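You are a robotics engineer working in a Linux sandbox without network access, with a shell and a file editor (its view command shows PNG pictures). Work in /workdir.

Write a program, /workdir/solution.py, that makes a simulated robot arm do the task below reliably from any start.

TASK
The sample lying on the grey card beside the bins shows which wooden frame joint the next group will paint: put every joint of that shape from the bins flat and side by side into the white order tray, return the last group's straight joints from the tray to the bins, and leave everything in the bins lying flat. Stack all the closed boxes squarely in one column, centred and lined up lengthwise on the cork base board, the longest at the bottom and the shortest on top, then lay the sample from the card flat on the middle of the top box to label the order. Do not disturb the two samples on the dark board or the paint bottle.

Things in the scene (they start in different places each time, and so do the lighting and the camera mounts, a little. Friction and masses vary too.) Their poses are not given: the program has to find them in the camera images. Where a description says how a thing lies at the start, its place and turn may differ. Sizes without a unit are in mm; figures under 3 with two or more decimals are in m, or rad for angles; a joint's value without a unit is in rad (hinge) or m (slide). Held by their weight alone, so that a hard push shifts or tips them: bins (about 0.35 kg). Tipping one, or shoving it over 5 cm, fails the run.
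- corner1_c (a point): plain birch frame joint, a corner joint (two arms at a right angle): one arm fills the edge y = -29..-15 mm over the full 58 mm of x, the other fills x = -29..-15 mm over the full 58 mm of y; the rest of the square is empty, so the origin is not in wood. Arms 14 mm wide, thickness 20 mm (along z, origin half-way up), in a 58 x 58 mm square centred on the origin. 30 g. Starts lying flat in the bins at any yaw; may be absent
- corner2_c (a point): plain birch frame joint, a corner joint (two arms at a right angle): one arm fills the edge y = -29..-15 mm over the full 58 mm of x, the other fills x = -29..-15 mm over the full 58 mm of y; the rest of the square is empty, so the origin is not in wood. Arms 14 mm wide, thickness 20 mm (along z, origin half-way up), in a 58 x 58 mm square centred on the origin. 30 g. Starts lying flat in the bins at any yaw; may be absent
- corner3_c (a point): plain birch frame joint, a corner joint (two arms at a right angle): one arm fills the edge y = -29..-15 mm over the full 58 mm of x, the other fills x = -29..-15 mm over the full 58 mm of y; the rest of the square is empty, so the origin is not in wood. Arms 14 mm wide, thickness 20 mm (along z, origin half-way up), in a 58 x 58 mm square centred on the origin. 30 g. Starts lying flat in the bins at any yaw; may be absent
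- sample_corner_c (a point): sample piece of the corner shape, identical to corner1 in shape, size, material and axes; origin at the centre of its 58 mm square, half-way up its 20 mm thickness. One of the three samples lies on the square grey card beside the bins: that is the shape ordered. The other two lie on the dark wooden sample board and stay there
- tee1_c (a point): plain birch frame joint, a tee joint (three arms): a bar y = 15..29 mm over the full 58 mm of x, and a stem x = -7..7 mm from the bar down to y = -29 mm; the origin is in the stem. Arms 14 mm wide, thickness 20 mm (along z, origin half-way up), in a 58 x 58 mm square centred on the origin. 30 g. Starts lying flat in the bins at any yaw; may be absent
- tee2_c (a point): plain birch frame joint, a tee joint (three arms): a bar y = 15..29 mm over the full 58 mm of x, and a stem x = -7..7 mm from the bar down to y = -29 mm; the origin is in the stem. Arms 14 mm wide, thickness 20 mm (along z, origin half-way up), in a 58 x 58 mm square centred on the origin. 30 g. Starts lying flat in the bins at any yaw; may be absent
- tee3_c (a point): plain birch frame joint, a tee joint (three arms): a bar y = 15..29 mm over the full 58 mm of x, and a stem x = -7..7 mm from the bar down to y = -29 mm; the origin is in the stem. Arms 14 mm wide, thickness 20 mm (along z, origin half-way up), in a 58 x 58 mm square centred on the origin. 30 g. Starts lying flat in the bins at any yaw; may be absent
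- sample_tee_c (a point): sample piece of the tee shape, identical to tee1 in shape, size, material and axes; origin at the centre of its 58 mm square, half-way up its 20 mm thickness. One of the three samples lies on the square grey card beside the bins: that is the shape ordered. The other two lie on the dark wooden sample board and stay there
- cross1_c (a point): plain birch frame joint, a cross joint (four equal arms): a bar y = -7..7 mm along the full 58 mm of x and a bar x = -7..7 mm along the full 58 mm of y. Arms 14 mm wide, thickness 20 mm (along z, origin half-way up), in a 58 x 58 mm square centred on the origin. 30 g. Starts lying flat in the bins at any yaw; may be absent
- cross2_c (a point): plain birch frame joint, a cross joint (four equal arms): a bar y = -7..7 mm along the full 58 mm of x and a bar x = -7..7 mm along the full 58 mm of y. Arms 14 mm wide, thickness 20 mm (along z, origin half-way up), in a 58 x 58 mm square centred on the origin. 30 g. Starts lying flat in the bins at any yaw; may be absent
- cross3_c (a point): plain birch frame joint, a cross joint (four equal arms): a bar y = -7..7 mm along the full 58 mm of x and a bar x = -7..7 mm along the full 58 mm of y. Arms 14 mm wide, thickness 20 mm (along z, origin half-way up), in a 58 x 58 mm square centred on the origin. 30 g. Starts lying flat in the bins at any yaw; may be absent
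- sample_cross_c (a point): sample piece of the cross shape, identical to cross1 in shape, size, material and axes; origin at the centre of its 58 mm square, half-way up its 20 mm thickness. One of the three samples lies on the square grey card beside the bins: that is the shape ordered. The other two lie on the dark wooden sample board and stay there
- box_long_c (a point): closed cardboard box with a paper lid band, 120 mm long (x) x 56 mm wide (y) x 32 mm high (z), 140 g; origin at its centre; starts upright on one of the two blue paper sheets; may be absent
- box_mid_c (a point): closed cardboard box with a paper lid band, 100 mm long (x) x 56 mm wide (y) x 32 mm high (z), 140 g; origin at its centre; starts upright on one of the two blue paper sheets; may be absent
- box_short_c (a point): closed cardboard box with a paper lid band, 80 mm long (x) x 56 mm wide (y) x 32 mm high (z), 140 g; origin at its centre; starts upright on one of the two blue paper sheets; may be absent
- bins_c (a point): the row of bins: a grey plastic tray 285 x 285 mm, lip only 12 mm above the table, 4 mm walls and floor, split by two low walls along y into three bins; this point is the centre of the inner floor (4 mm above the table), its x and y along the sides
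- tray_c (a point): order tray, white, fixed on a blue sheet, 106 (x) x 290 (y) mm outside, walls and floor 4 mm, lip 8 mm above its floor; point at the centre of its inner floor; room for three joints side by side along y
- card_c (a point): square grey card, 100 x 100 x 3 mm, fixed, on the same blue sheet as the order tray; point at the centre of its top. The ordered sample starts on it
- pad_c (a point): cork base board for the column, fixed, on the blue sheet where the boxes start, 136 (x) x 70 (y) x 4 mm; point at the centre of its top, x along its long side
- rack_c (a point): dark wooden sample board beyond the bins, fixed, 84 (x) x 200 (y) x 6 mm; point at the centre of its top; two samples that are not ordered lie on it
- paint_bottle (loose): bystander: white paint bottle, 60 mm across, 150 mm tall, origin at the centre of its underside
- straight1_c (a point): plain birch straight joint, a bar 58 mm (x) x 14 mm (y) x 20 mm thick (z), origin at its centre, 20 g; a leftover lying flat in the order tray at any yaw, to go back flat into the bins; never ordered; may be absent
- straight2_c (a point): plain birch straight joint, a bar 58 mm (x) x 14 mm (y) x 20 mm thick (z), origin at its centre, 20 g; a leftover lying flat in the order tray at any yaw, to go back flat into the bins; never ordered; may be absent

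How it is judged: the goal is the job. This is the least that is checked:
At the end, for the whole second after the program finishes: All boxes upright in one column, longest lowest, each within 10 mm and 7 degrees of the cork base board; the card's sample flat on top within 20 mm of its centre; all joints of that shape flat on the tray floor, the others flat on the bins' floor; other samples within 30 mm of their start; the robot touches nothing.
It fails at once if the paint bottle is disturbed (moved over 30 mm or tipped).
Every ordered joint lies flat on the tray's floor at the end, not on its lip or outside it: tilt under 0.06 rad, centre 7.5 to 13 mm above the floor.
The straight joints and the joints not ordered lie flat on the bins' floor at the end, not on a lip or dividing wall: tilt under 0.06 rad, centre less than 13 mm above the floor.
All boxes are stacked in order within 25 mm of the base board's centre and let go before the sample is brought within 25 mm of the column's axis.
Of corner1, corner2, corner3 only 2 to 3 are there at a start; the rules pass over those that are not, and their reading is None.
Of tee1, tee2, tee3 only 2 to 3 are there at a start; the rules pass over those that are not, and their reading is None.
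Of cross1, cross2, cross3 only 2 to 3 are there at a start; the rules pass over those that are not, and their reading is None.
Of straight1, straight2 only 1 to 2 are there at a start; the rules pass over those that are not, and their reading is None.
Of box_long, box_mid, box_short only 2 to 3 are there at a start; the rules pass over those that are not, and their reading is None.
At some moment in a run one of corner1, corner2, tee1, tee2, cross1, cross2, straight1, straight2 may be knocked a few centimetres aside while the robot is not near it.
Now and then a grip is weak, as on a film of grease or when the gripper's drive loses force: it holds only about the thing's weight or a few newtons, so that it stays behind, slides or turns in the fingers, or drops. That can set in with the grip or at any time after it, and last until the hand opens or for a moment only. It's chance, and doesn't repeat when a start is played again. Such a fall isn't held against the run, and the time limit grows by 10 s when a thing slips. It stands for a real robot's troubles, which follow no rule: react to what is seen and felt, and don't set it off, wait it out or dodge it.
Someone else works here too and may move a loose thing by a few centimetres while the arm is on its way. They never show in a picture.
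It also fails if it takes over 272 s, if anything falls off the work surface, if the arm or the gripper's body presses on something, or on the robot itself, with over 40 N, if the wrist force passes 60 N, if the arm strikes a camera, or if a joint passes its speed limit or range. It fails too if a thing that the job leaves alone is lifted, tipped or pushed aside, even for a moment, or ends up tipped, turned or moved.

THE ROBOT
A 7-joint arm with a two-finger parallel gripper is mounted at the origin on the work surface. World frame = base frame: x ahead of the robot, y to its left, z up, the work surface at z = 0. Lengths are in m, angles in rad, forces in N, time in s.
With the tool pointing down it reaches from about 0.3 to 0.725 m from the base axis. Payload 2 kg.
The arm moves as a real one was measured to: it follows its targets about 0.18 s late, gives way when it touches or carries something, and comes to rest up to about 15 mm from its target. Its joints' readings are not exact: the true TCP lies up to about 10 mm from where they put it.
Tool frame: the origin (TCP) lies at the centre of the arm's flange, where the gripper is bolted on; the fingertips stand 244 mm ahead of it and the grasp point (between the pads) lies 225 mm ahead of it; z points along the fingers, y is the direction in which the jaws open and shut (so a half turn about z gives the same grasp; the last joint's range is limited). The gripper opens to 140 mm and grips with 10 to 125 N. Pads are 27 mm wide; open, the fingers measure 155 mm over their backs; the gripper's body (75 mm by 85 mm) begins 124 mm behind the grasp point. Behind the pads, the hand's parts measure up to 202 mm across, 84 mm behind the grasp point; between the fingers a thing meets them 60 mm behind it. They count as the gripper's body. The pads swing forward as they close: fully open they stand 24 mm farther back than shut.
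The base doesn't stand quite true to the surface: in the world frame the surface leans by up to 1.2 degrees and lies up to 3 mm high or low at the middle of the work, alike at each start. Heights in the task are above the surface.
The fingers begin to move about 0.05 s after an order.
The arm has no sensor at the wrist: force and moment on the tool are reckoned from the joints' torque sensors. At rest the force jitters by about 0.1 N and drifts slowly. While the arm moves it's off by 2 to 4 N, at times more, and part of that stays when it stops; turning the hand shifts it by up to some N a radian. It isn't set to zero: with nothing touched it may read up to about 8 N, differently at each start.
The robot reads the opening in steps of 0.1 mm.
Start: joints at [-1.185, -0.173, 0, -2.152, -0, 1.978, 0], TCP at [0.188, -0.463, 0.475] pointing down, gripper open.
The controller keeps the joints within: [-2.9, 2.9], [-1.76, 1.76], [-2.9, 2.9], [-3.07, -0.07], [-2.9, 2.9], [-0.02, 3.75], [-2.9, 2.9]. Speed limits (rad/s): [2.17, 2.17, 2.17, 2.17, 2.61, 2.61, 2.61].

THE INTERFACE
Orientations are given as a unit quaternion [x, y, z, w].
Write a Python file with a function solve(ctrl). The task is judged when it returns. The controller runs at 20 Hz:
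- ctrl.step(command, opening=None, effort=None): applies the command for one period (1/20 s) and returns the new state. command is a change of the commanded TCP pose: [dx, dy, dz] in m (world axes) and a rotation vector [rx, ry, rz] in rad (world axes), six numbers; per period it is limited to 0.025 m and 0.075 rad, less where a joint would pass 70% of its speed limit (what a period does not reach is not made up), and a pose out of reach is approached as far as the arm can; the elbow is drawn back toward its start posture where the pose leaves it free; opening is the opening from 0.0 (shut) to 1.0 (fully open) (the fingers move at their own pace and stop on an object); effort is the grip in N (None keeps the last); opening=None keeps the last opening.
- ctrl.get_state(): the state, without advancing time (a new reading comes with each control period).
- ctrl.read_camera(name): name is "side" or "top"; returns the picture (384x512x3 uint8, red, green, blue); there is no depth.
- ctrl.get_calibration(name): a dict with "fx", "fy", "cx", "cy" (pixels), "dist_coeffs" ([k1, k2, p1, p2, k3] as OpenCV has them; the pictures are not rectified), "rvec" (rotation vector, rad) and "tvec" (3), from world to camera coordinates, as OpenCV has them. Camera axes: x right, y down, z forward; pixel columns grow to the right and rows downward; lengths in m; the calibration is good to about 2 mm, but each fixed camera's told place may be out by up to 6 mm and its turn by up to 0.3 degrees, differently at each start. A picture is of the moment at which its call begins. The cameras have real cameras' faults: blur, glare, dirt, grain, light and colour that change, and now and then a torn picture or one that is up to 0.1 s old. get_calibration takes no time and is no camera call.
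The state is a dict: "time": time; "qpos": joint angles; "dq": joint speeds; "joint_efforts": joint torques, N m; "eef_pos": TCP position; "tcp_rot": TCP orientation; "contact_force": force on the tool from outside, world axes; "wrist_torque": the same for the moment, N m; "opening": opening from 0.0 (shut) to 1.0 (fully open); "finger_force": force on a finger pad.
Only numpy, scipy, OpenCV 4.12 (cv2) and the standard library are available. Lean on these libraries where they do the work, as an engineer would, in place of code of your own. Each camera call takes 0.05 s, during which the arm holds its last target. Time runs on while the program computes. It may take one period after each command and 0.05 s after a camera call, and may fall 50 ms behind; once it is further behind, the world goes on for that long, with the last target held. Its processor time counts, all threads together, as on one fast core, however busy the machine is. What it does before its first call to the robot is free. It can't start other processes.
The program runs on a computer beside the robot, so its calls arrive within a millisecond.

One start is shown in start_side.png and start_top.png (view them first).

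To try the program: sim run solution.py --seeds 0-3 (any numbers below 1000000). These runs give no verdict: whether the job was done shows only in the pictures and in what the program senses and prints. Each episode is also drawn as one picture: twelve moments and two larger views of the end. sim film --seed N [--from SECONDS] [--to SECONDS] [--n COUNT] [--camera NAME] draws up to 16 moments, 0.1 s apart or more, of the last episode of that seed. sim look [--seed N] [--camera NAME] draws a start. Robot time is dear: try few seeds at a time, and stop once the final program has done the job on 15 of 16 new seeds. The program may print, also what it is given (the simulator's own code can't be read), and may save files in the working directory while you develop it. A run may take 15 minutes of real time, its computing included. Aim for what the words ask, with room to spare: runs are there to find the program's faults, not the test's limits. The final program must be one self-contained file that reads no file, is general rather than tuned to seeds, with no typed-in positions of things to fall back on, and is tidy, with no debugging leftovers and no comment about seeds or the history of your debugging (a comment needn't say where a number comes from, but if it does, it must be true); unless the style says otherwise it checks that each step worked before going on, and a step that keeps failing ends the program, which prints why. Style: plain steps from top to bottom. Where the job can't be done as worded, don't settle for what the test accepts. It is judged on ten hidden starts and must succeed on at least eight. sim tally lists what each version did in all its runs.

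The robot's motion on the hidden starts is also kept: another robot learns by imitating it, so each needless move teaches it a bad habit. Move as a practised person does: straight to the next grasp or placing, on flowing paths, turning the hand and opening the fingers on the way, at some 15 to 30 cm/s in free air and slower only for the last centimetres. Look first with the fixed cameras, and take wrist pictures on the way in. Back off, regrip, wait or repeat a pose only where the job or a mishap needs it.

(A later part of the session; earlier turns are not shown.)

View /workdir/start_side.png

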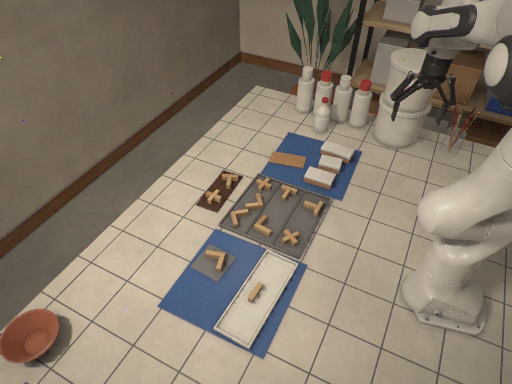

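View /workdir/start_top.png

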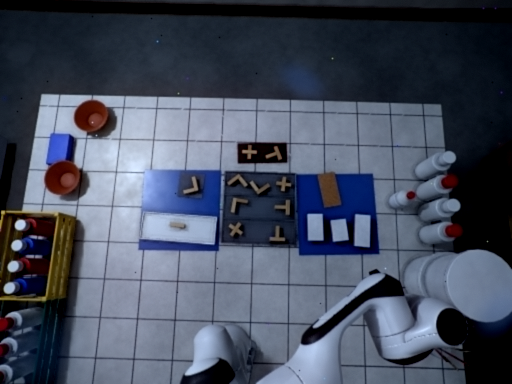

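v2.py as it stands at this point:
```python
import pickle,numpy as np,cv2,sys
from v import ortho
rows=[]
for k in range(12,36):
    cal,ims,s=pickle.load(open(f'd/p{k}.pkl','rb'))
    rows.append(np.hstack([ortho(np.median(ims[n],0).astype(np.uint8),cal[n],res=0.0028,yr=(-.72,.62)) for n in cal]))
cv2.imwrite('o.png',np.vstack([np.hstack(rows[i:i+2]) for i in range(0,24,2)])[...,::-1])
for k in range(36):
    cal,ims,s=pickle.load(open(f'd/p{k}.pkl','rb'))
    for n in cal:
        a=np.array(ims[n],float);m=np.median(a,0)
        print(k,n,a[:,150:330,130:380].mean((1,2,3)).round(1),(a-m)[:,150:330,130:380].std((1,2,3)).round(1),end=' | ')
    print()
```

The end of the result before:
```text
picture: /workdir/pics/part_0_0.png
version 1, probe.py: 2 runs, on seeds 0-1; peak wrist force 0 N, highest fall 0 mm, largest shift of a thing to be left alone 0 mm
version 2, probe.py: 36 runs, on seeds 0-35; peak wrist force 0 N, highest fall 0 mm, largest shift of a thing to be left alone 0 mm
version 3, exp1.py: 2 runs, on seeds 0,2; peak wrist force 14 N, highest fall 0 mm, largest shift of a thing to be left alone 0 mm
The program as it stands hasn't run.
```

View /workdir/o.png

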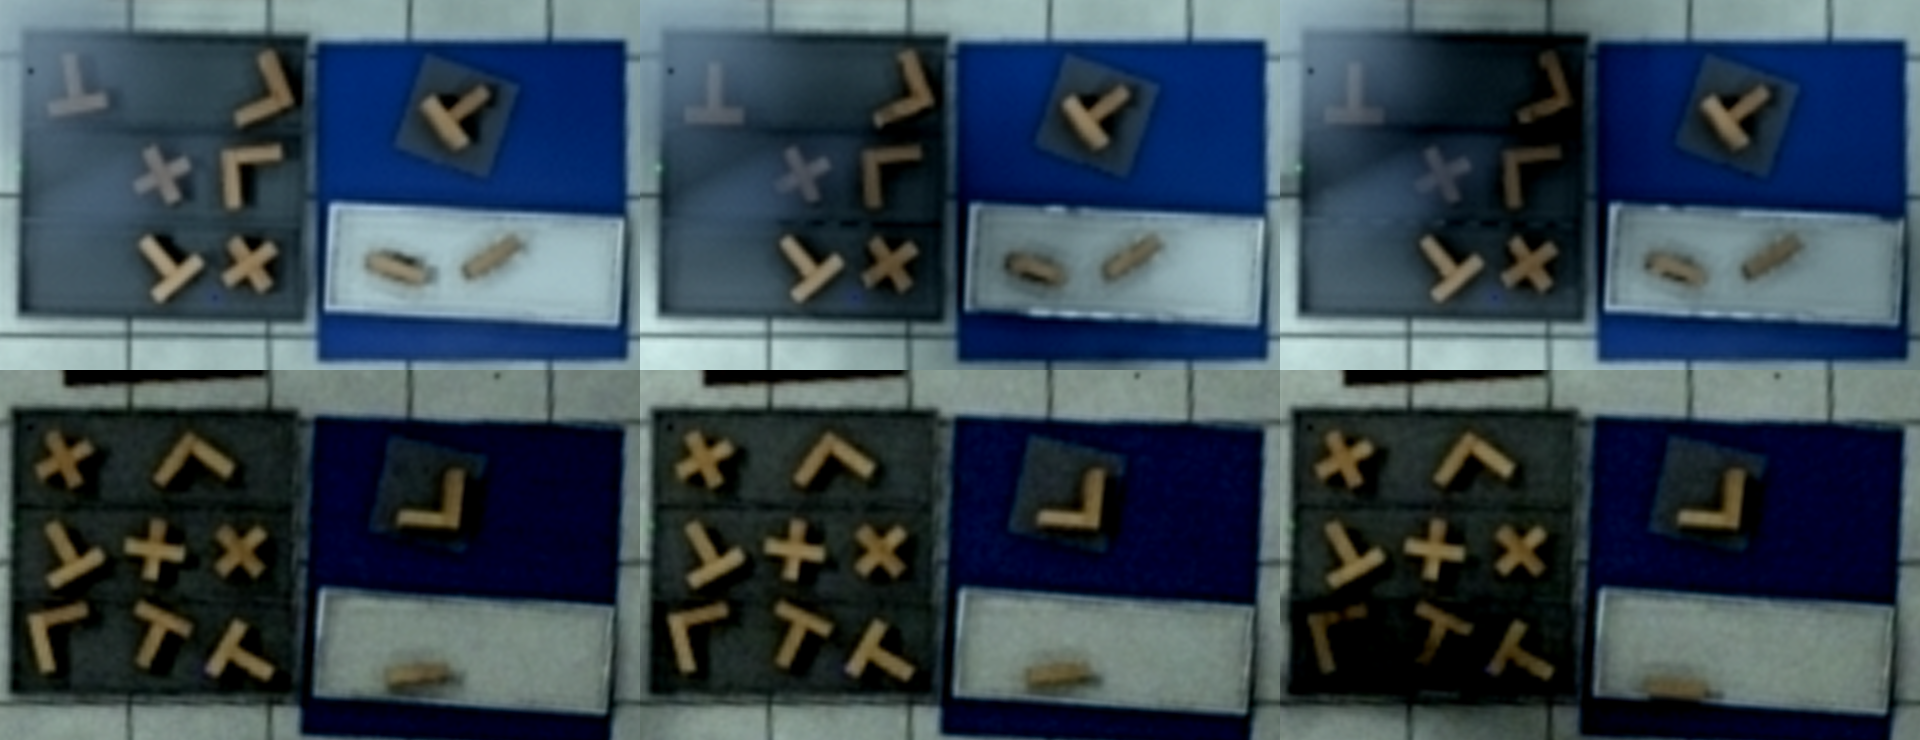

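```bash
cd /workdir; cat > p1.py <<'E'
"""Sort the frame joints, stack the boxes and label the column.

All poses are in the surface frame: the world frame levelled so that the table is z = 0.
Things are modelled as blocks, found by template search in the two fixed cameras, and
refined by drawing the model into the pictures.  The fingertips are found in the side
camera in the same way, which ties the arm to the cameras.  The steps of the job are in
solve(), at the end of the file.
"""
import itertools
from collections import deque, namedtuple

import cv2
import numpy as np
from scipy.optimize import approx_fprime, least_squares
from scipy.spatial.transform import Rotation

cv2.setNumThreads(1)
MM = 0.001
PERIOD = 0.05

# Calibration of this robot and table, fitted to table touches and pictures of the fingers.
JOINT_OFFSETS = np.array([0.00326, 0.00423, -0.00111, -0.00892, 0.01671, 0.0046, 0.0])
LEVEL = Rotation.from_rotvec([0.00408, -0.00575, 0.0]).as_matrix()
ARM_SHIFT = np.array([0.00084, 0.00006, 0.00169])
CAMERA_SHIFT = np.array([0.0, 0.0, 0.0002])
SHEET = 3 * MM

# The arm's links as (a, d, alpha), and the gripper.
LINKS = [(0, 0.333, 0), (0, 0, -np.pi / 2), (0, 0.316, np.pi / 2), (0.0825, 0, np.pi / 2),
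         (-0.0825, 0.384, -np.pi / 2), (0, 0, np.pi / 2), (0.088, 0.107, np.pi / 2)]
TIP, STROKE, PAD_HALF, PAD_THICK = 0.244, 0.140, 13.5 * MM, 7.5 * MM

# Shapes as blocks (x0, x1, y0, y1, z0, z1) in mm.
SHAPES = {
    "corner": [(-29, 29, -29, -15, -10, 10), (-29, -15, -29, 29, -10, 10)],
    "tee": [(-29, 29, 15, 29, -10, 10), (-7, 7, -29, 29, -10, 10)],
    "cross": [(-29, 29, -7, 7, -10, 10), (-7, 7, -29, 29, -10, 10)],
    "straight": [(-29, 29, -7, 7, -10, 10)],
    "long box": [(-60, 60, -28, 28, -16, 16)],
    "mid box": [(-50, 50, -28, 28, -16, 16)],
    "short box": [(-40, 40, -28, 28, -16, 16)],
    "cork": [(-68, 68, -35, 35, -4, 0)],
    "card": [(-50, 50, -50, 50, -3, 0)],
    "tray": [(-53, 53, -145, 145, -4, 0)]
    + [(x - 2, x + 2, -145, 145, 0, 8) for x in (-51, 51)]
    + [(-53, 53, y - 2, y + 2, 0, 8) for y in (-143, 143)],
    "bins": [(-142.5, 142.5, -142.5, 142.5, -4, 0)]
    + [(x - 2, x + 2, -142.5, 142.5, 0, 8) for x in (-140.5, -46, 46, 140.5)]
    + [(-142.5, 142.5, y - 2, y + 2, 0, 8) for y in (-140.5, 140.5)],
}
# The free floor between the walls, as (x0, x1, y0, y1) in mm.
LANES = {"tray": [(-49, 49, -141, 141)],
         "bins": [(x0, x1, -138.5, 138.5) for x0, x1 in ((-138.5, -48), (-44, 44), (48, 138.5))]}
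ORDERABLE = ("corner", "tee", "cross")
JOINTS = ORDERABLE + ("straight",)
BOXES = ("long box", "mid box", "short box")
SYMMETRY = {"corner": 1, "tee": 1, "cross": 4, "straight": 2, **{box: 2 for box in BOXES}}
CORNER_PICK = np.array(list(itertools.product((0, 1), (2, 3), (4, 5))))
FACES = [[[0, 1, 3, 2], [4, 5, 7, 6]], [[0, 1, 5, 4], [2, 3, 7, 6]], [[0, 2, 6, 4], [1, 3, 7, 5]]]


class Failure(Exception):
    """A step that cannot be done."""


# ---------------------------------------------------------------- geometry

def turn(yaw):
    c, s = np.cos(yaw), np.sin(yaw)
    return np.array([[c, -s, 0], [s, c, 0], [0, 0, 1]])


def wrap(angle, period=2 * np.pi):
    return (angle + period / 2) % period - period / 2


def rectangle_distance(points, rectangles):
    """Signed distance from each plan point to each rectangle (x0, x1, y0, y1)."""
    p = points[..., None, :2]
    d = np.maximum(rectangles[:, [0, 2]] - p, p - rectangles[:, [1, 3]])
    return np.linalg.norm(np.maximum(d, 0), axis=-1) + np.minimum(d.max(-1), 0)


def outline(rectangles, step=5 * MM):
    """Points along the edges of plan rectangles."""
    points = []
    for x0, x1, y0, y1 in rectangles:
        xs = np.linspace(x0, x1, int((x1 - x0) / step) + 2)
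        ys = np.linspace(y0, y1, int((y1 - y0) / step) + 2)
        points += [(x, y, 0) for x in xs for y in (y0, y1)] + [(x, y, 0) for y in ys for x in (x0, x1)]
    return np.array(points)


class Thing:
    """A shape at a pose, with what is known about it."""

    def __init__(self, kind, pos, rot, blocks=None):
        self.kind, self.pos, self.rot = kind, np.array(pos, float), rot
        self.blocks = MM * np.array(SHAPES[kind], float) if blocks is None else blocks

    def at(self, pos, rot):
        return Thing(self.kind, pos, rot, self.blocks)

    def corners(self):
        return self.blocks[:, CORNER_PICK] @ self.rot.T + self.pos

    def local(self, points):
        return (points - self.pos) @ self.rot

    @property
    def yaw(self):
        if abs(self.rot[2, 0]) < 0.7:
            return np.arctan2(self.rot[1, 0], self.rot[0, 0])
        return np.arctan2(-self.rot[0, 1], self.rot[1, 1])

    @property
    def tilt(self):
        return np.arccos(min(abs(self.rot[2, 2]), 1))

    @property
    def top(self):
        return self.corners()[..., 2].max()

    @property
    def bottom(self):
        return self.corners()[..., 2].min()

    def distance(self, points, first_block=0):
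        """Signed distance in plan from points to this thing."""
        frame = turn(self.yaw)
        c = (self.corners()[first_block:] - self.pos) @ frame
        plan = np.stack([c[..., 0].min(1), c[..., 0].max(1), c[..., 1].min(1), c[..., 1].max(1)], 1)
        return rectangle_distance((points - self.pos) @ frame, plan).min(-1)

    def room(self, points):
        """How far a set of points stays inside one lane of this container."""
        inside = -rectangle_distance(self.local(points), MM * np.array(LANES[self.kind]))
        return inside.min(-2).max(-1)


def link_frames(q):
    """The frames of the seven links in the surface frame, from the joint readings."""
    frame = np.eye(4)
    frame[:3, :3], frame[:3, 3] = LEVEL, ARM_SHIFT
    frames = []
    for (a, d, alpha), angle in zip(LINKS, q + JOINT_OFFSETS):
        ca, sa, c, s = np.cos(alpha), np.sin(alpha), np.cos(angle), np.sin(angle)
        frame = frame @ [[c, -s, 0, a], [s * ca, c * ca, -sa, -sa * d], [s * sa, c * sa, ca, ca * d], [0, 0, 0, 1]]
        frames.append(frame)
    return np.array(frames)


def pad_retreat(gap):
    """How far the pads stand back from their shut position at this opening."""
    return 0.1 * (0.9988 - np.sqrt(1 - (gap / 0.2 - 0.049) ** 2))


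def hand_half_width(gap):
    return 0.063 + 0.272 * gap


def finger_hulls(flange, gap):
    """Corner points of the two pads and of the linkages behind them."""
    tip, y = TIP - pad_retreat(gap), gap / 2
    pad = [(y + dy, tip - dz) for dy in (0, PAD_THICK) for dz in (0, 0.06)]
    linkage = [(y, tip - 0.03), (y + 0.014, tip - 0.03), (y + 0.028, tip - 0.058),
               (hand_half_width(gap), 0.135), (hand_half_width(gap), 0.11), (0, 0.09), (0, 0.14)]

    def both(profile, half):
        points = [[(x, side * y, z) for x in (-half, half) for y, z in profile] for side in (-1, 1)]
        return np.array(points) @ flange[:3, :3].T + flange[:3, 3]
    return both(pad, PAD_HALF), both(linkage, 0.019)


# ---------------------------------------------------------------- cameras

class Grid:
    """A raster on the table; columns run along x and rows along y."""

    def __init__(self, centre, half, res):
        self.res, self.origin = res, np.asarray(centre[:2]) - half
        self.size = tuple(int(n) for n in np.round(2 * np.asarray(half) * [1, 1] / res) + 1)

    def pixel(self, points):
        return (points[..., :2] - self.origin) / self.res

    def point(self, pixels, z):
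        xy = self.origin + np.asarray(pixels) * self.res
        return np.concatenate([xy, np.full(xy.shape[:-1] + (1,), z)], -1)


WORK_AREA = Grid((0.55, 0.0), (0.39, 0.72), 3 * MM)


class Camera:
    def __init__(self, name, told):
        self.name, self.dist = name, np.asarray(told["dist_coeffs"], float)
        self.matrix = np.array([[told["fx"], 0, told["cx"]], [0, told["fy"], told["cy"]], [0, 0, 1]])
        rot = Rotation.from_rotvec(told["rvec"]).as_matrix() @ LEVEL.T
        self.set_pose(rot, told["tvec"] - rot @ CAMERA_SHIFT)
        self.blur = 0.6 if name == "side" else 1.0
        table = np.stack(np.meshgrid(np.linspace(0.25, 0.85, 25), np.linspace(-0.5, 0.35, 35), [0]), -1)
        self.table_pixels = np.clip(self.project(table.reshape(-1, 3)), 0, [511, 383]).astype(int)

    def set_pose(self, rot, shift):
        self.rot, self.shift, self.centre = rot, shift, -rot.T @ shift

    def project(self, points):
        p = points @ self.rot.T + self.shift
        x, y = p[..., 0] / p[..., 2], p[..., 1] / p[..., 2]
        k1, k2, p1, p2, k3 = self.dist
        r2 = np.minimum(x * x + y * y, 1.0)
        gain = 1 + r2 * (k1 + r2 * (k2 + r2 * k3)) + 2 * (p1 * y + p2 * x)
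        return np.stack([x * gain + p2 * r2, y * gain + p1 * r2], -1) * self.matrix[[0, 1], [0, 1]] + self.matrix[:2, 2]

    def onto_plane(self, points, z):
        """Slide points along their lines of sight to the height z."""
        ray = points - self.centre
        return self.centre + ray * ((z - self.centre[2]) / ray[..., 2:])

    def locate(self, pixel, z):
        """The point at height z that is seen at this pixel."""
        x, y = cv2.undistortPoints(np.array([[pixel]], float), self.matrix, self.dist)[0, 0]
        return self.onto_plane(self.centre + self.rot.T @ [x, y, 1], z)

    def rectify(self, image, grid, z):
        """The image as seen from straight above on the plane at height z."""
        plane = np.c_[self.rot[:, :2] * grid.res, self.rot @ [*grid.origin, z] + self.shift]
        maps = cv2.initUndistortRectifyMap(self.matrix, self.dist, np.linalg.inv(plane), np.eye(3), grid.size, cv2.CV_32FC1)
        return cv2.remap(image, *maps, cv2.INTER_LINEAR)


def fill(canvas, point_sets, colour):
    for points in point_sets:
        hull = cv2.convexHull(np.round(points * 16).astype(np.int32))
        cv2.fillConvexPoly(canvas, hull, colour, cv2.LINE_8, 4)
    return canvas


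def grow(mask, pixels):
    disc = cv2.getStructuringElement(cv2.MORPH_ELLIPSE, (2 * pixels + 1,) * 2)
    return cv2.dilate(mask.astype(np.uint8), disc)


def soften(canvas, size, blur):
    return cv2.GaussianBlur(cv2.resize(canvas, size, interpolation=cv2.INTER_AREA).astype(np.float32) / 255, (0, 0), blur)


def draw(camera, thing, origin, size, fine=4):
    """The share of each pixel of a window covered by a thing's sides, tops and floor."""
    uv = (camera.project(thing.corners()) - origin + 0.5) * fine - 0.5
    canvas = np.zeros((size[1] * fine, size[0] * fine, 3), np.uint8)
    axis = np.abs(thing.rot[2]).argmax()
    upper = FACES[axis][int(thing.rot[2, axis] > 0)]
    if thing.kind in LANES:
        fill(canvas, uv[:1], (255, 0, 0))
        fill(canvas, uv[:1, upper], (0, 0, 255))
        uv = uv[1:]
    fill(canvas, uv, (255, 0, 0))
    fill(canvas, uv[:, upper], (0, 255, 0))
    return soften(canvas, size, camera.blur)


class View:
    """One picture, as feature maps that depend little on the light."""

    def __init__(self, camera, picture, hidden):
        self.camera, self.rgb, self.free = camera, picture.astype(np.float32), (hidden == 0).astype(np.float32)
        red, green, blue = cv2.split(self.rgb)
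        u, v = camera.table_pixels.T
        table = self.rgb[v, u]
        table = table[table.sum(1) >= np.median(table.sum(1))]
        white = np.median(table, 0)
        red, green, blue = red / white[0], green / white[1], blue / white[2]
        self.light = np.sqrt((red + green + blue) / 3)
        self.warmth = (red - blue) / (red + blue + 0.15)
        if camera.name == "side":
            self.wood, self.carton = np.maximum(self.warmth, -0.02), self.warmth
            self.solid = np.minimum(self.warmth, 0)
        else:
            # The top camera smears colour and crushes shadows, so ratios would grow the outlines.
            self.wood, self.carton = np.maximum(red - blue, -0.04) / 2, red
            self.solid = np.minimum(red, 1) / 3

    def feature(self, kind):
        return self.wood if kind in JOINTS else self.light if kind in LANES else self.carton


def arm_shadow(camera, frames, gap, holding):
    """The pixels that the arm, and a thing in its hand, may cover."""
    mask = np.zeros((384, 512), np.uint8)
    flange = frames[6]
    body = flange[:3, 3] + 0.08 * flange[:3, 2]
    wrist = flange[:3, 3] - 0.17 * flange[:3, 2]
    rods = [(frames[1, :3, 3], frames[2, :3, 3], 0.11), (frames[3, :3, 3], frames[4, :3, 3], 0.125),
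            (frames[4, :3, 3], frames[5, :3, 3] + 0.088 * frames[5, :3, 0], 0.075),
            (wrist, flange[:3, 3] - 0.05 * flange[:3, 2], 0.07), (flange[:3, 3], body, 0.05)]
    if holding:
        grip = flange[:3, 3] + TIP * flange[:3, 2]
        rods.append((grip, grip, 0.07))
    for start, end, radius in rods:
        balls = np.linspace(start, end, 9)
        depths = (balls @ camera.rot.T + camera.shift)[:, 2]
        for (u, v), depth in zip(camera.project(balls), depths):
            cv2.circle(mask, (int(u), int(v)), int(camera.matrix[0, 0] * radius / max(depth, 0.1)), 1, -1)
    for hulls in finger_hulls(flange, gap):
        fill(mask, camera.project(hulls), 1)
    return grow(mask, 2)


def register(views):
    """Move both cameras halfway, so that they agree on the lines of the table."""
    lines = []
    for view in views:
        light = view.camera.rectify(np.dstack([view.light, view.free]), WORK_AREA, 0)
        closed = cv2.morphologyEx(light[..., 0], cv2.MORPH_CLOSE, np.ones((7, 7)))
        line = (1 - light[..., 0] / (closed + 0.01)) * cv2.erode(light[..., 1], np.ones((9, 9)))
        line = cv2.GaussianBlur(np.maximum(line, 0) * (closed > 0.8), (0, 0), 1.5)
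        lines.append(np.uint8(np.clip(60 * line / (cv2.blur(line, (31, 31)) + 0.005) / 2, 0, 255)))
    start = cv2.goodFeaturesToTrack(lines[0], 150, 0.02, 12, blockSize=7)
    end, found, _ = cv2.calcOpticalFlowPyrLK(lines[0], lines[1], start, None, winSize=(21, 21), maxLevel=1)
    near = (found.ravel() == 1) & (np.linalg.norm(end - start, axis=2).ravel() < 25 * MM / WORK_AREA.res)
    start, end = start[near, 0].astype(float), end[near, 0].astype(float)
    pixels = [view.camera.project(WORK_AREA.point(p, 0)) for view, p in zip(views, (start, end))]
    told = [(view.camera.rot, view.camera.centre) for view in views]

    def disagreement(change):
        spots = []
        for view, (rot, centre), uv, c in zip(views, told, pixels, change.reshape(2, 6)):
            camera = view.camera
            rot = rot @ Rotation.from_rotvec(c[:3] * 0.0025).as_matrix()
            camera.set_pose(rot, -rot @ (centre + c[3:] * 3 * MM))
            rays = cv2.convertPointsToHomogeneous(cv2.undistortPoints(uv, camera.matrix, camera.dist))[:, 0]
            spots.append(camera.onto_plane(camera.centre + rays @ rot, 0)[:, :2])
        apart = (spots[0] - spots[1]) / MM
        return apart

    change = np.zeros(12)
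    for spread in (6.0, 2.0, 1.0):
        weight = 1 / (1 + (disagreement(change) ** 2).sum(1, keepdims=True) / spread ** 2)
        change = least_squares(lambda c: np.r_[(weight * disagreement(c)).ravel(), c], change, method="lm").x
    if (np.linalg.norm(disagreement(change), axis=1) < 1.5).sum() < 6:
        raise Failure("the two cameras cannot be matched")
    return np.linalg.norm(disagreement(change), axis=1)


# ---------------------------------------------------------------- fitting models to pictures

class Patch:
    """The pixels about a thing in one view, and how well a pose of it explains them."""

    def __init__(self, view, thing, others):
        self.camera = camera = view.camera
        uv = camera.project(thing.corners()).reshape(-1, 2)
        low = np.clip(np.floor(uv.min(0)) - 5, 0, [504, 376]).astype(int)
        high = np.clip(np.ceil(uv.max(0)) + 6, low + 8, [512, 384]).astype(int)
        self.origin, self.size = low, tuple(int(n) for n in high - low)
        window = np.s_[low[1]:high[1], low[0]:high[0]]
        covered = np.zeros(self.size[::-1], np.uint8)
        ground = np.ones(covered.shape + (1,), np.float32)
        for other in others:
            spot = camera.project(other.corners()) - low
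            if (spot.max((0, 1)) < 0).any() or (spot.min((0, 1)) > self.size).any():
                continue
            if other.kind in JOINTS + BOXES and other.top > thing.bottom + 8 * MM:
                fill(covered, spot, 1)
            elif thing.kind not in JOINTS or other.kind in BOXES + ("cork",):
                layer = draw(camera, other, low, self.size, 2)
                ground = np.dstack([ground * (1 - layer.sum(2, keepdims=True)), layer])
        shape = draw(camera, thing, low, self.size).sum(2)
        usable = (view.free[window] > 0) & (grow(covered, 1) == 0)
        self.use = usable & (grow(shape > 0.2, 3) > 0)
        in_frame = np.mean(((uv >= 0) & (uv < [512, 384])).all(1))
        self.seen = in_frame * shape[usable].sum() / max(shape.sum(), 1)
        self.data, self.ground = view.feature(thing.kind)[window][self.use], ground[self.use]
        self.spread = np.sqrt((self.unexplained(self.ground)[0] ** 2).sum() + 1e-6)

    def unexplained(self, layers):
        layers = layers.astype(float)
        levels = np.linalg.solve(layers.T @ layers + 1e-3 * np.eye(layers.shape[1]), layers.T @ self.data)
        return self.data - layers @ levels, levels

    def residual(self, thing):
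        """What is left once each face and the ground are given their best level."""
        faces = draw(self.camera, thing, self.origin, self.size)[self.use]
        left, self.levels = self.unexplained(np.c_[faces, self.ground * (1 - faces.sum(1, keepdims=True))])
        return left / self.spread

    def match(self, thing):
        """The share of the patch's contrast that the thing explains, from 0 to 1."""
        return 1 - (self.residual(thing) ** 2).sum()


def refine(views, thing, others, rounds=2, free=False):
    """Fit x, y and yaw (if free: all six coordinates).  Returns the thing and its match in each camera."""
    def moved(change):
        if free:
            return thing.at(thing.pos + change[:3] * MM, Rotation.from_rotvec(change[3:] * MM / radius).as_matrix() @ thing.rot)
        return thing.at(thing.pos + [change[0] * MM, change[1] * MM, 0], turn(change[2] * MM / radius) @ thing.rot)

    def residual(change):
        trial = moved(change)
        return np.concatenate([weight * patch.residual(trial) for weight, patch in zip(weights, patches)])

    radius = np.abs(thing.blocks).max()
    for _ in range(rounds):
        patches = [patch for patch in (Patch(view, thing, others) for view in views) if patch.seen > 0.3]
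        if not patches:
            break
        weights = [np.sqrt(patch.seen / (1.03 - patch.match(thing))) for patch in patches]
        fit = least_squares(residual, np.zeros(6 if free else 3), lambda c: approx_fprime(c, residual, 0.8),
                            x_scale=3.0, max_nfev=5, ftol=0.01)
        thing = moved(fit.x)
    return thing, {patch.camera.name: patch.match(thing) for patch in patches}


def search(views, kinds, grid, floor, known, within=None):
    """Score upright poses over a grid.  Returns, for each kind, maps of the best score and its yaw."""
    height = MM * 2 * SHAPES[kinds[0]][0][5]
    stamp = Grid((0, 0), grid.res * np.ceil((0.048 if kinds[0] in JOINTS else 0.08) / grid.res), grid.res)
    centre = grid.point((np.array(grid.size) - 1) / 2, floor + height / 2)
    evidence = []
    for view in views:
        camera = view.camera
        taken = np.zeros(view.free.shape, np.uint8)
        for other in known:
            fill(taken, camera.project(other.corners()), 1)
        feature = view.wood if kinds[0] in JOINTS else view.solid
        feature, use = cv2.split(camera.rectify(np.dstack([feature, view.free * (1 - grow(taken, 1))]), grid, centre[2]))
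        use = use > 0.9
        if within is not None:
            area = camera.onto_plane(within.corners(), centre[2])
            use &= fill(np.zeros(use.shape, np.uint8), grid.pixel(area), 1) > 0
        if use.sum() < 100:
            continue
        base = np.percentile(feature[use], 35)
        smooth = cv2.blur(np.where(use, feature, base).astype(np.float32), (3, 3))
        reach = np.ones((int(0.08 / grid.res) | 1,) * 2)
        low = base if kinds[0] in JOINTS else cv2.erode(smooth, reach)
        level = np.clip((feature - low) / np.maximum(cv2.dilate(smooth, reach) - low, 0.06), 0, 0.9)
        evidence.append((camera, np.float32(use * (level - 0.45))))
    scores = {}
    for kind in kinds:
        best, best_yaw = np.zeros(grid.size[::-1], np.float32), np.zeros(grid.size[::-1])
        for yaw in np.radians(np.arange(0, 360 / SYMMETRY[kind], 10)):
            corners = Thing(kind, centre, turn(yaw)).corners()
            score = np.zeros_like(best)
            for camera, votes in evidence:
                shadow = stamp.pixel(camera.onto_plane(corners, centre[2]) - centre)
                template = fill(np.zeros(stamp.size, np.float32), shadow, 1)
                score += cv2.filter2D(votes, -1, template, borderType=cv2.BORDER_CONSTANT)
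            best_yaw[score > best] = yaw
            best = np.maximum(best, score)
        scores[kind] = (best * grid.res ** 2 / MM ** 2, best_yaw)
    return scores


def peak(scores, kind, grid, floor):
    """The best-scoring thing of a kind, and its score."""
    score, yaw = scores[kind]
    row, column = np.unravel_index(score.argmax(), score.shape)
    return Thing(kind, grid.point((column, row), floor + MM * SHAPES[kind][0][5]), turn(yaw[row, column])), score.max()


def find_all(views, kinds, grid, floor, known, most, least_score, allowed, within=None):
    """Find up to `most` things whose centres lie where `allowed` says."""
    scores = search(views, kinds, grid, floor, known, within)
    points = grid.point(np.stack(np.meshgrid(*map(np.arange, grid.size)), -1), floor)
    open_ground, found = allowed(points), []
    while len(found) < most:
        rough, score = max((peak({k: (s * open_ground, y) for k, (s, y) in scores.items()}, kind, grid, floor)
                            for kind in kinds), key=lambda p: p[1])
        if score < least_score:
            break
        rough.score = score
        found.append(rough)
        if rough.kind in JOINTS:
            open_ground &= np.linalg.norm(points - rough.pos, axis=2) > 0.05
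        else:
            open_ground &= rough.distance(points) > 0.025
    return found


def find_rectangle(inside, half, allowed):
    """Plan pose of the rectangle whose rim best parts the class map `inside` from its surroundings."""
    res, best = WORK_AREA.res, (-np.inf,)
    middle = (np.array(WORK_AREA.size) - 1) / 2
    for degrees in range(-12, 13, 3):
        warp = cv2.getRotationMatrix2D(tuple(middle), degrees, 1)
        image = cv2.warpAffine(inside, warp, WORK_AREA.size)
        sums = [cv2.boxFilter(image, -1, tuple(2 * int(round((h + band) / res)) + 1 for h in half), normalize=False)
                for band in (-0.012, 0, 0.009)]
        score = (sums[1] - sums[0]) - 1.33 * (sums[2] - sums[1])
        _, value, _, pixel = cv2.minMaxLoc(score, cv2.warpAffine(np.uint8(allowed), warp, WORK_AREA.size))
        if value > best[0]:
            best = (value, cv2.invertAffineTransform(warp) @ [*pixel, 1], np.radians(degrees))
    return best[1], turn(best[2])


def blobs(mask, least_area, z):
    """The patches of a mask of the work area as flat rectangles, largest first."""
    found = []
    for contour in cv2.findContours(np.uint8(mask), cv2.RETR_EXTERNAL, cv2.CHAIN_APPROX_SIMPLE)[0]:
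        centre, (length, width), degrees = cv2.minAreaRect(contour)
        if length < width:
            length, width, degrees = width, length, degrees + 90
        x, y = (np.array([length, width]) + 1) * WORK_AREA.res / 2
        if 4 * x * y > least_area:
            found.append(Thing("flat", WORK_AREA.point(centre, z), turn(np.radians(degrees)), np.array([[-x, x, -y, y, -z, 0]])))
    return sorted(found, key=lambda t: -t.blocks[0, 1] * t.blocks[0, 3])


def find_furniture(views):
    """The two sheets, the cork board, the bins and the tray."""
    side, top = (cv2.split(v.camera.rectify(np.dstack([v.warmth, v.light, v.free]), WORK_AREA, 5 * MM)) for v in views)
    weight = 0.65 * (side[2] > 0.99)

    def blend(from_side, from_top):
        return np.float32(weight * np.clip(from_side, 0, 1) + (1 - weight) * np.clip(from_top, 0, 1))

    points = WORK_AREA.point(np.stack(np.meshgrid(*map(np.arange, WORK_AREA.size)), -1), 0)
    blue = blend(-side[0] / 0.12, (-top[0] - 0.05) / 0.3)
    sheets = blobs(cv2.morphologyEx(np.uint8(blue > 0.5), cv2.MORPH_OPEN, np.ones((2, 2))), 0.03, SHEET)[:2]
    warm = cv2.morphologyEx(np.uint8(blend(side[0] / 0.2, top[0] / 0.3) > 0.5), cv2.MORPH_OPEN, np.ones((11, 11)))
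    boards = [b for b in blobs(warm, 0.006, SHEET + 4 * MM) if any(s.distance(b.pos) < 0 for s in sheets)]
    if len(sheets) < 2 or not boards:
        raise Failure("the blue sheets and the cork board are not all in sight")
    board = min(boards, key=lambda b: np.abs(b.blocks[0, :4] - MM * np.array(SHAPES["cork"][0][:4])).sum())
    box_sheet, tray_sheet = sorted(sheets, key=lambda s: s.distance(board.pos))
    cork = refine(views, Thing("cork", board.pos, board.rot), [box_sheet])[0]

    closed = [cv2.morphologyEx(maps[1], cv2.MORPH_CLOSE, np.ones((5, 5))) for maps in (side, top)]
    dark = blend(*((cv2.dilate(light, np.ones((41, 41))) - light) / 0.25 for light in closed))
    ys = sorted(sheet.pos[1] for sheet in sheets)
    pixel, rot = find_rectangle(dark * (1 - blue), (0.1425, 0.1425), (points[..., 1] > ys[0] + 0.24) & (points[..., 1] < ys[1] - 0.24))
    bins = Thing("bins", WORK_AREA.point(pixel, 4 * MM), rot)
    beside = (np.abs(points[..., 1] - tray_sheet.pos[1]) < 0.03) & (np.abs(points[..., 0] - tray_sheet.pos[0]) < 0.18)
    pixel, rot = find_rectangle((1 - dark) * (1 - blue), (0.053, 0.145), beside)
    tray = Thing("tray", WORK_AREA.point(pixel, SHEET + 4 * MM), rot)
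    return box_sheet, tray_sheet, cork, bins, tray


def find_bottles(view):
    """Plan positions of the paint bottles, by their red caps."""
    red, green, blue = cv2.split(view.camera.rectify(view.rgb, WORK_AREA, 0.145))
    caps = cv2.morphologyEx(np.uint8((red > 1.5 * green + 10) & (green < 1.3 * blue + 10)), cv2.MORPH_OPEN, np.ones((3, 3)))
    return [cap.pos for cap in blobs(caps, 1e-4, 0.145) if cap.blocks[0, 1] < 0.025]


def find_things(views):
    """Everything on the table, from pictures in which the arm is out of the way."""
    box_sheet, tray_sheet, cork, bins, tray = find_furniture(views)
    joints = find_all(views, ORDERABLE, Grid(bins.pos, 0.165, 2.5 * MM), bins.pos[2], [], 9, 400,
                      lambda p: bins.distance(p) < -0.02)
    joints += find_all(views, ("straight",), Grid(tray.pos, (0.08, 0.17), 2.5 * MM), tray.pos[2], [], 2, 150,
                       lambda p: tray.distance(p) < -0.005)
    samples = find_all(views, ORDERABLE, Grid(tray_sheet.pos, 0.17, 2.5 * MM), SHEET + 3 * MM, joints, 1, 300,
                       lambda p: (tray_sheet.distance(p) < -0.01) & (tray.distance(p) > 0.025))
    boxes = find_all(views, BOXES, Grid(box_sheet.pos, 0.19, 3 * MM), SHEET, [cork], 3, 1200,
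                     lambda p: box_sheet.distance(p) < -0.015, box_sheet)
    return box_sheet, tray_sheet, cork, bins, tray, joints, samples, boxes
E
cat > t1.py <<'E'
import pickle,time,sys,numpy as np,cv2
from p1 import *
from scipy.spatial.transform import Rotation as R
np.set_printoptions(precision=2,suppress=True,linewidth=200)
def load(k):
    cal,ims,s=pickle.load(open(f'd/p{k}.pkl','rb'))
    fr=link_frames(s['qpos']);views=[]
    for n in('side','top'):
        c=Camera(n,cal[n]);views.append(View(c,np.median(ims[n][:3],0),arm_shadow(c,fr,.14,False)))
    return views,cal,ims
def overlay(views,things,res=.0016,zs=.02,mask=False):
    g=Grid((.52,0),(.23,.58),res);out=[]
    for v in views:
        im=np.clip(v.camera.rectify(v.rgb*((.6+.4*v.free[...,None]) if mask else 1),g,zs),0,255).astype(np.uint8).copy()
        for t in things:
            c=g.pixel(v.camera.onto_plane(t.corners(),zs))
            ax=np.abs(t.rot[2]).argmax()
            for b in c: cv2.polylines(im,[np.round(b[FACES[ax][int(t.rot[2,ax]>0)]]*16).astype(np.int32)],True,(0,255,0) if t.kind!='flat' else (255,0,0),1,8,4)
        out.append(im.transpose(1,0,2)[::-1,::-1])
    return np.hstack(out)
if __name__=='__main__':
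  rows=[]
  for k in range(int(sys.argv[1]),int(sys.argv[2])):
    views,cal,ims=load(k);t0=time.process_time()
    try:
        e=register(views);t1=time.process_time()
        bs,ts,cork,bins,tray,joints,samples,boxes=find_things(views);t2=time.process_time()
    except Failure as f: print(k,f);continue
    print(k,len(e),(e<1.5).sum(),'t %.2f %.2f'%(t1-t0,t2-t1),[(t.kind[:3],int(t.score)) for t in joints+samples+boxes],np.array(find_bottles(views[1]))[...,:2].tolist().__repr__()[:0],[tuple(b[:2].round(2).tolist()) for b in find_bottles(views[1])])
    rows.append(overlay(views,[bs,ts,cork,bins,tray]+joints+samples+boxes,res=.0024))
  if len(rows)%2: rows.append(rows[0]*0)
  cv2.imwrite('o.png',np.vstack([np.hstack(rows[i:i+2]) for i in range(0,len(rows),2)])[...,::-1])
E
export OPENBLAS_NUM_THREADS=1; python3 t1.py 0 18
```

View /workdir/o.png

```text
Traceback (most recent call last):
  File "/workdir/t1.py", line 27, in <module>
    bs,ts,cork,bins,tray,joints,samples,boxes=find_things(views);t2=time.process_time()
                                              ~~~~~~~~~~~^^^^^^^
  File "/workdir/p1.py", line 553, in find_things
    joints = find_all(views, ORDERABLE, Grid(bins.pos, 0.165, 2.5 * MM), bins.pos[2], [], 9, 400,
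                                        ~~~~^^^^^^^^^^^^^^^^^^^^^^^^^^^
  File "/workdir/p1.py", line 182, in __init__
    self.size = tuple(int(n) for n in np.round(2 * np.asarray(half) * [1, 1] / res) + 1)
                                               ~~~~~~~~~~~~~~~~~~~~~^~~~~~~~
TypeError: can't multiply sequence by non-int of type 'numpy.float64'
```

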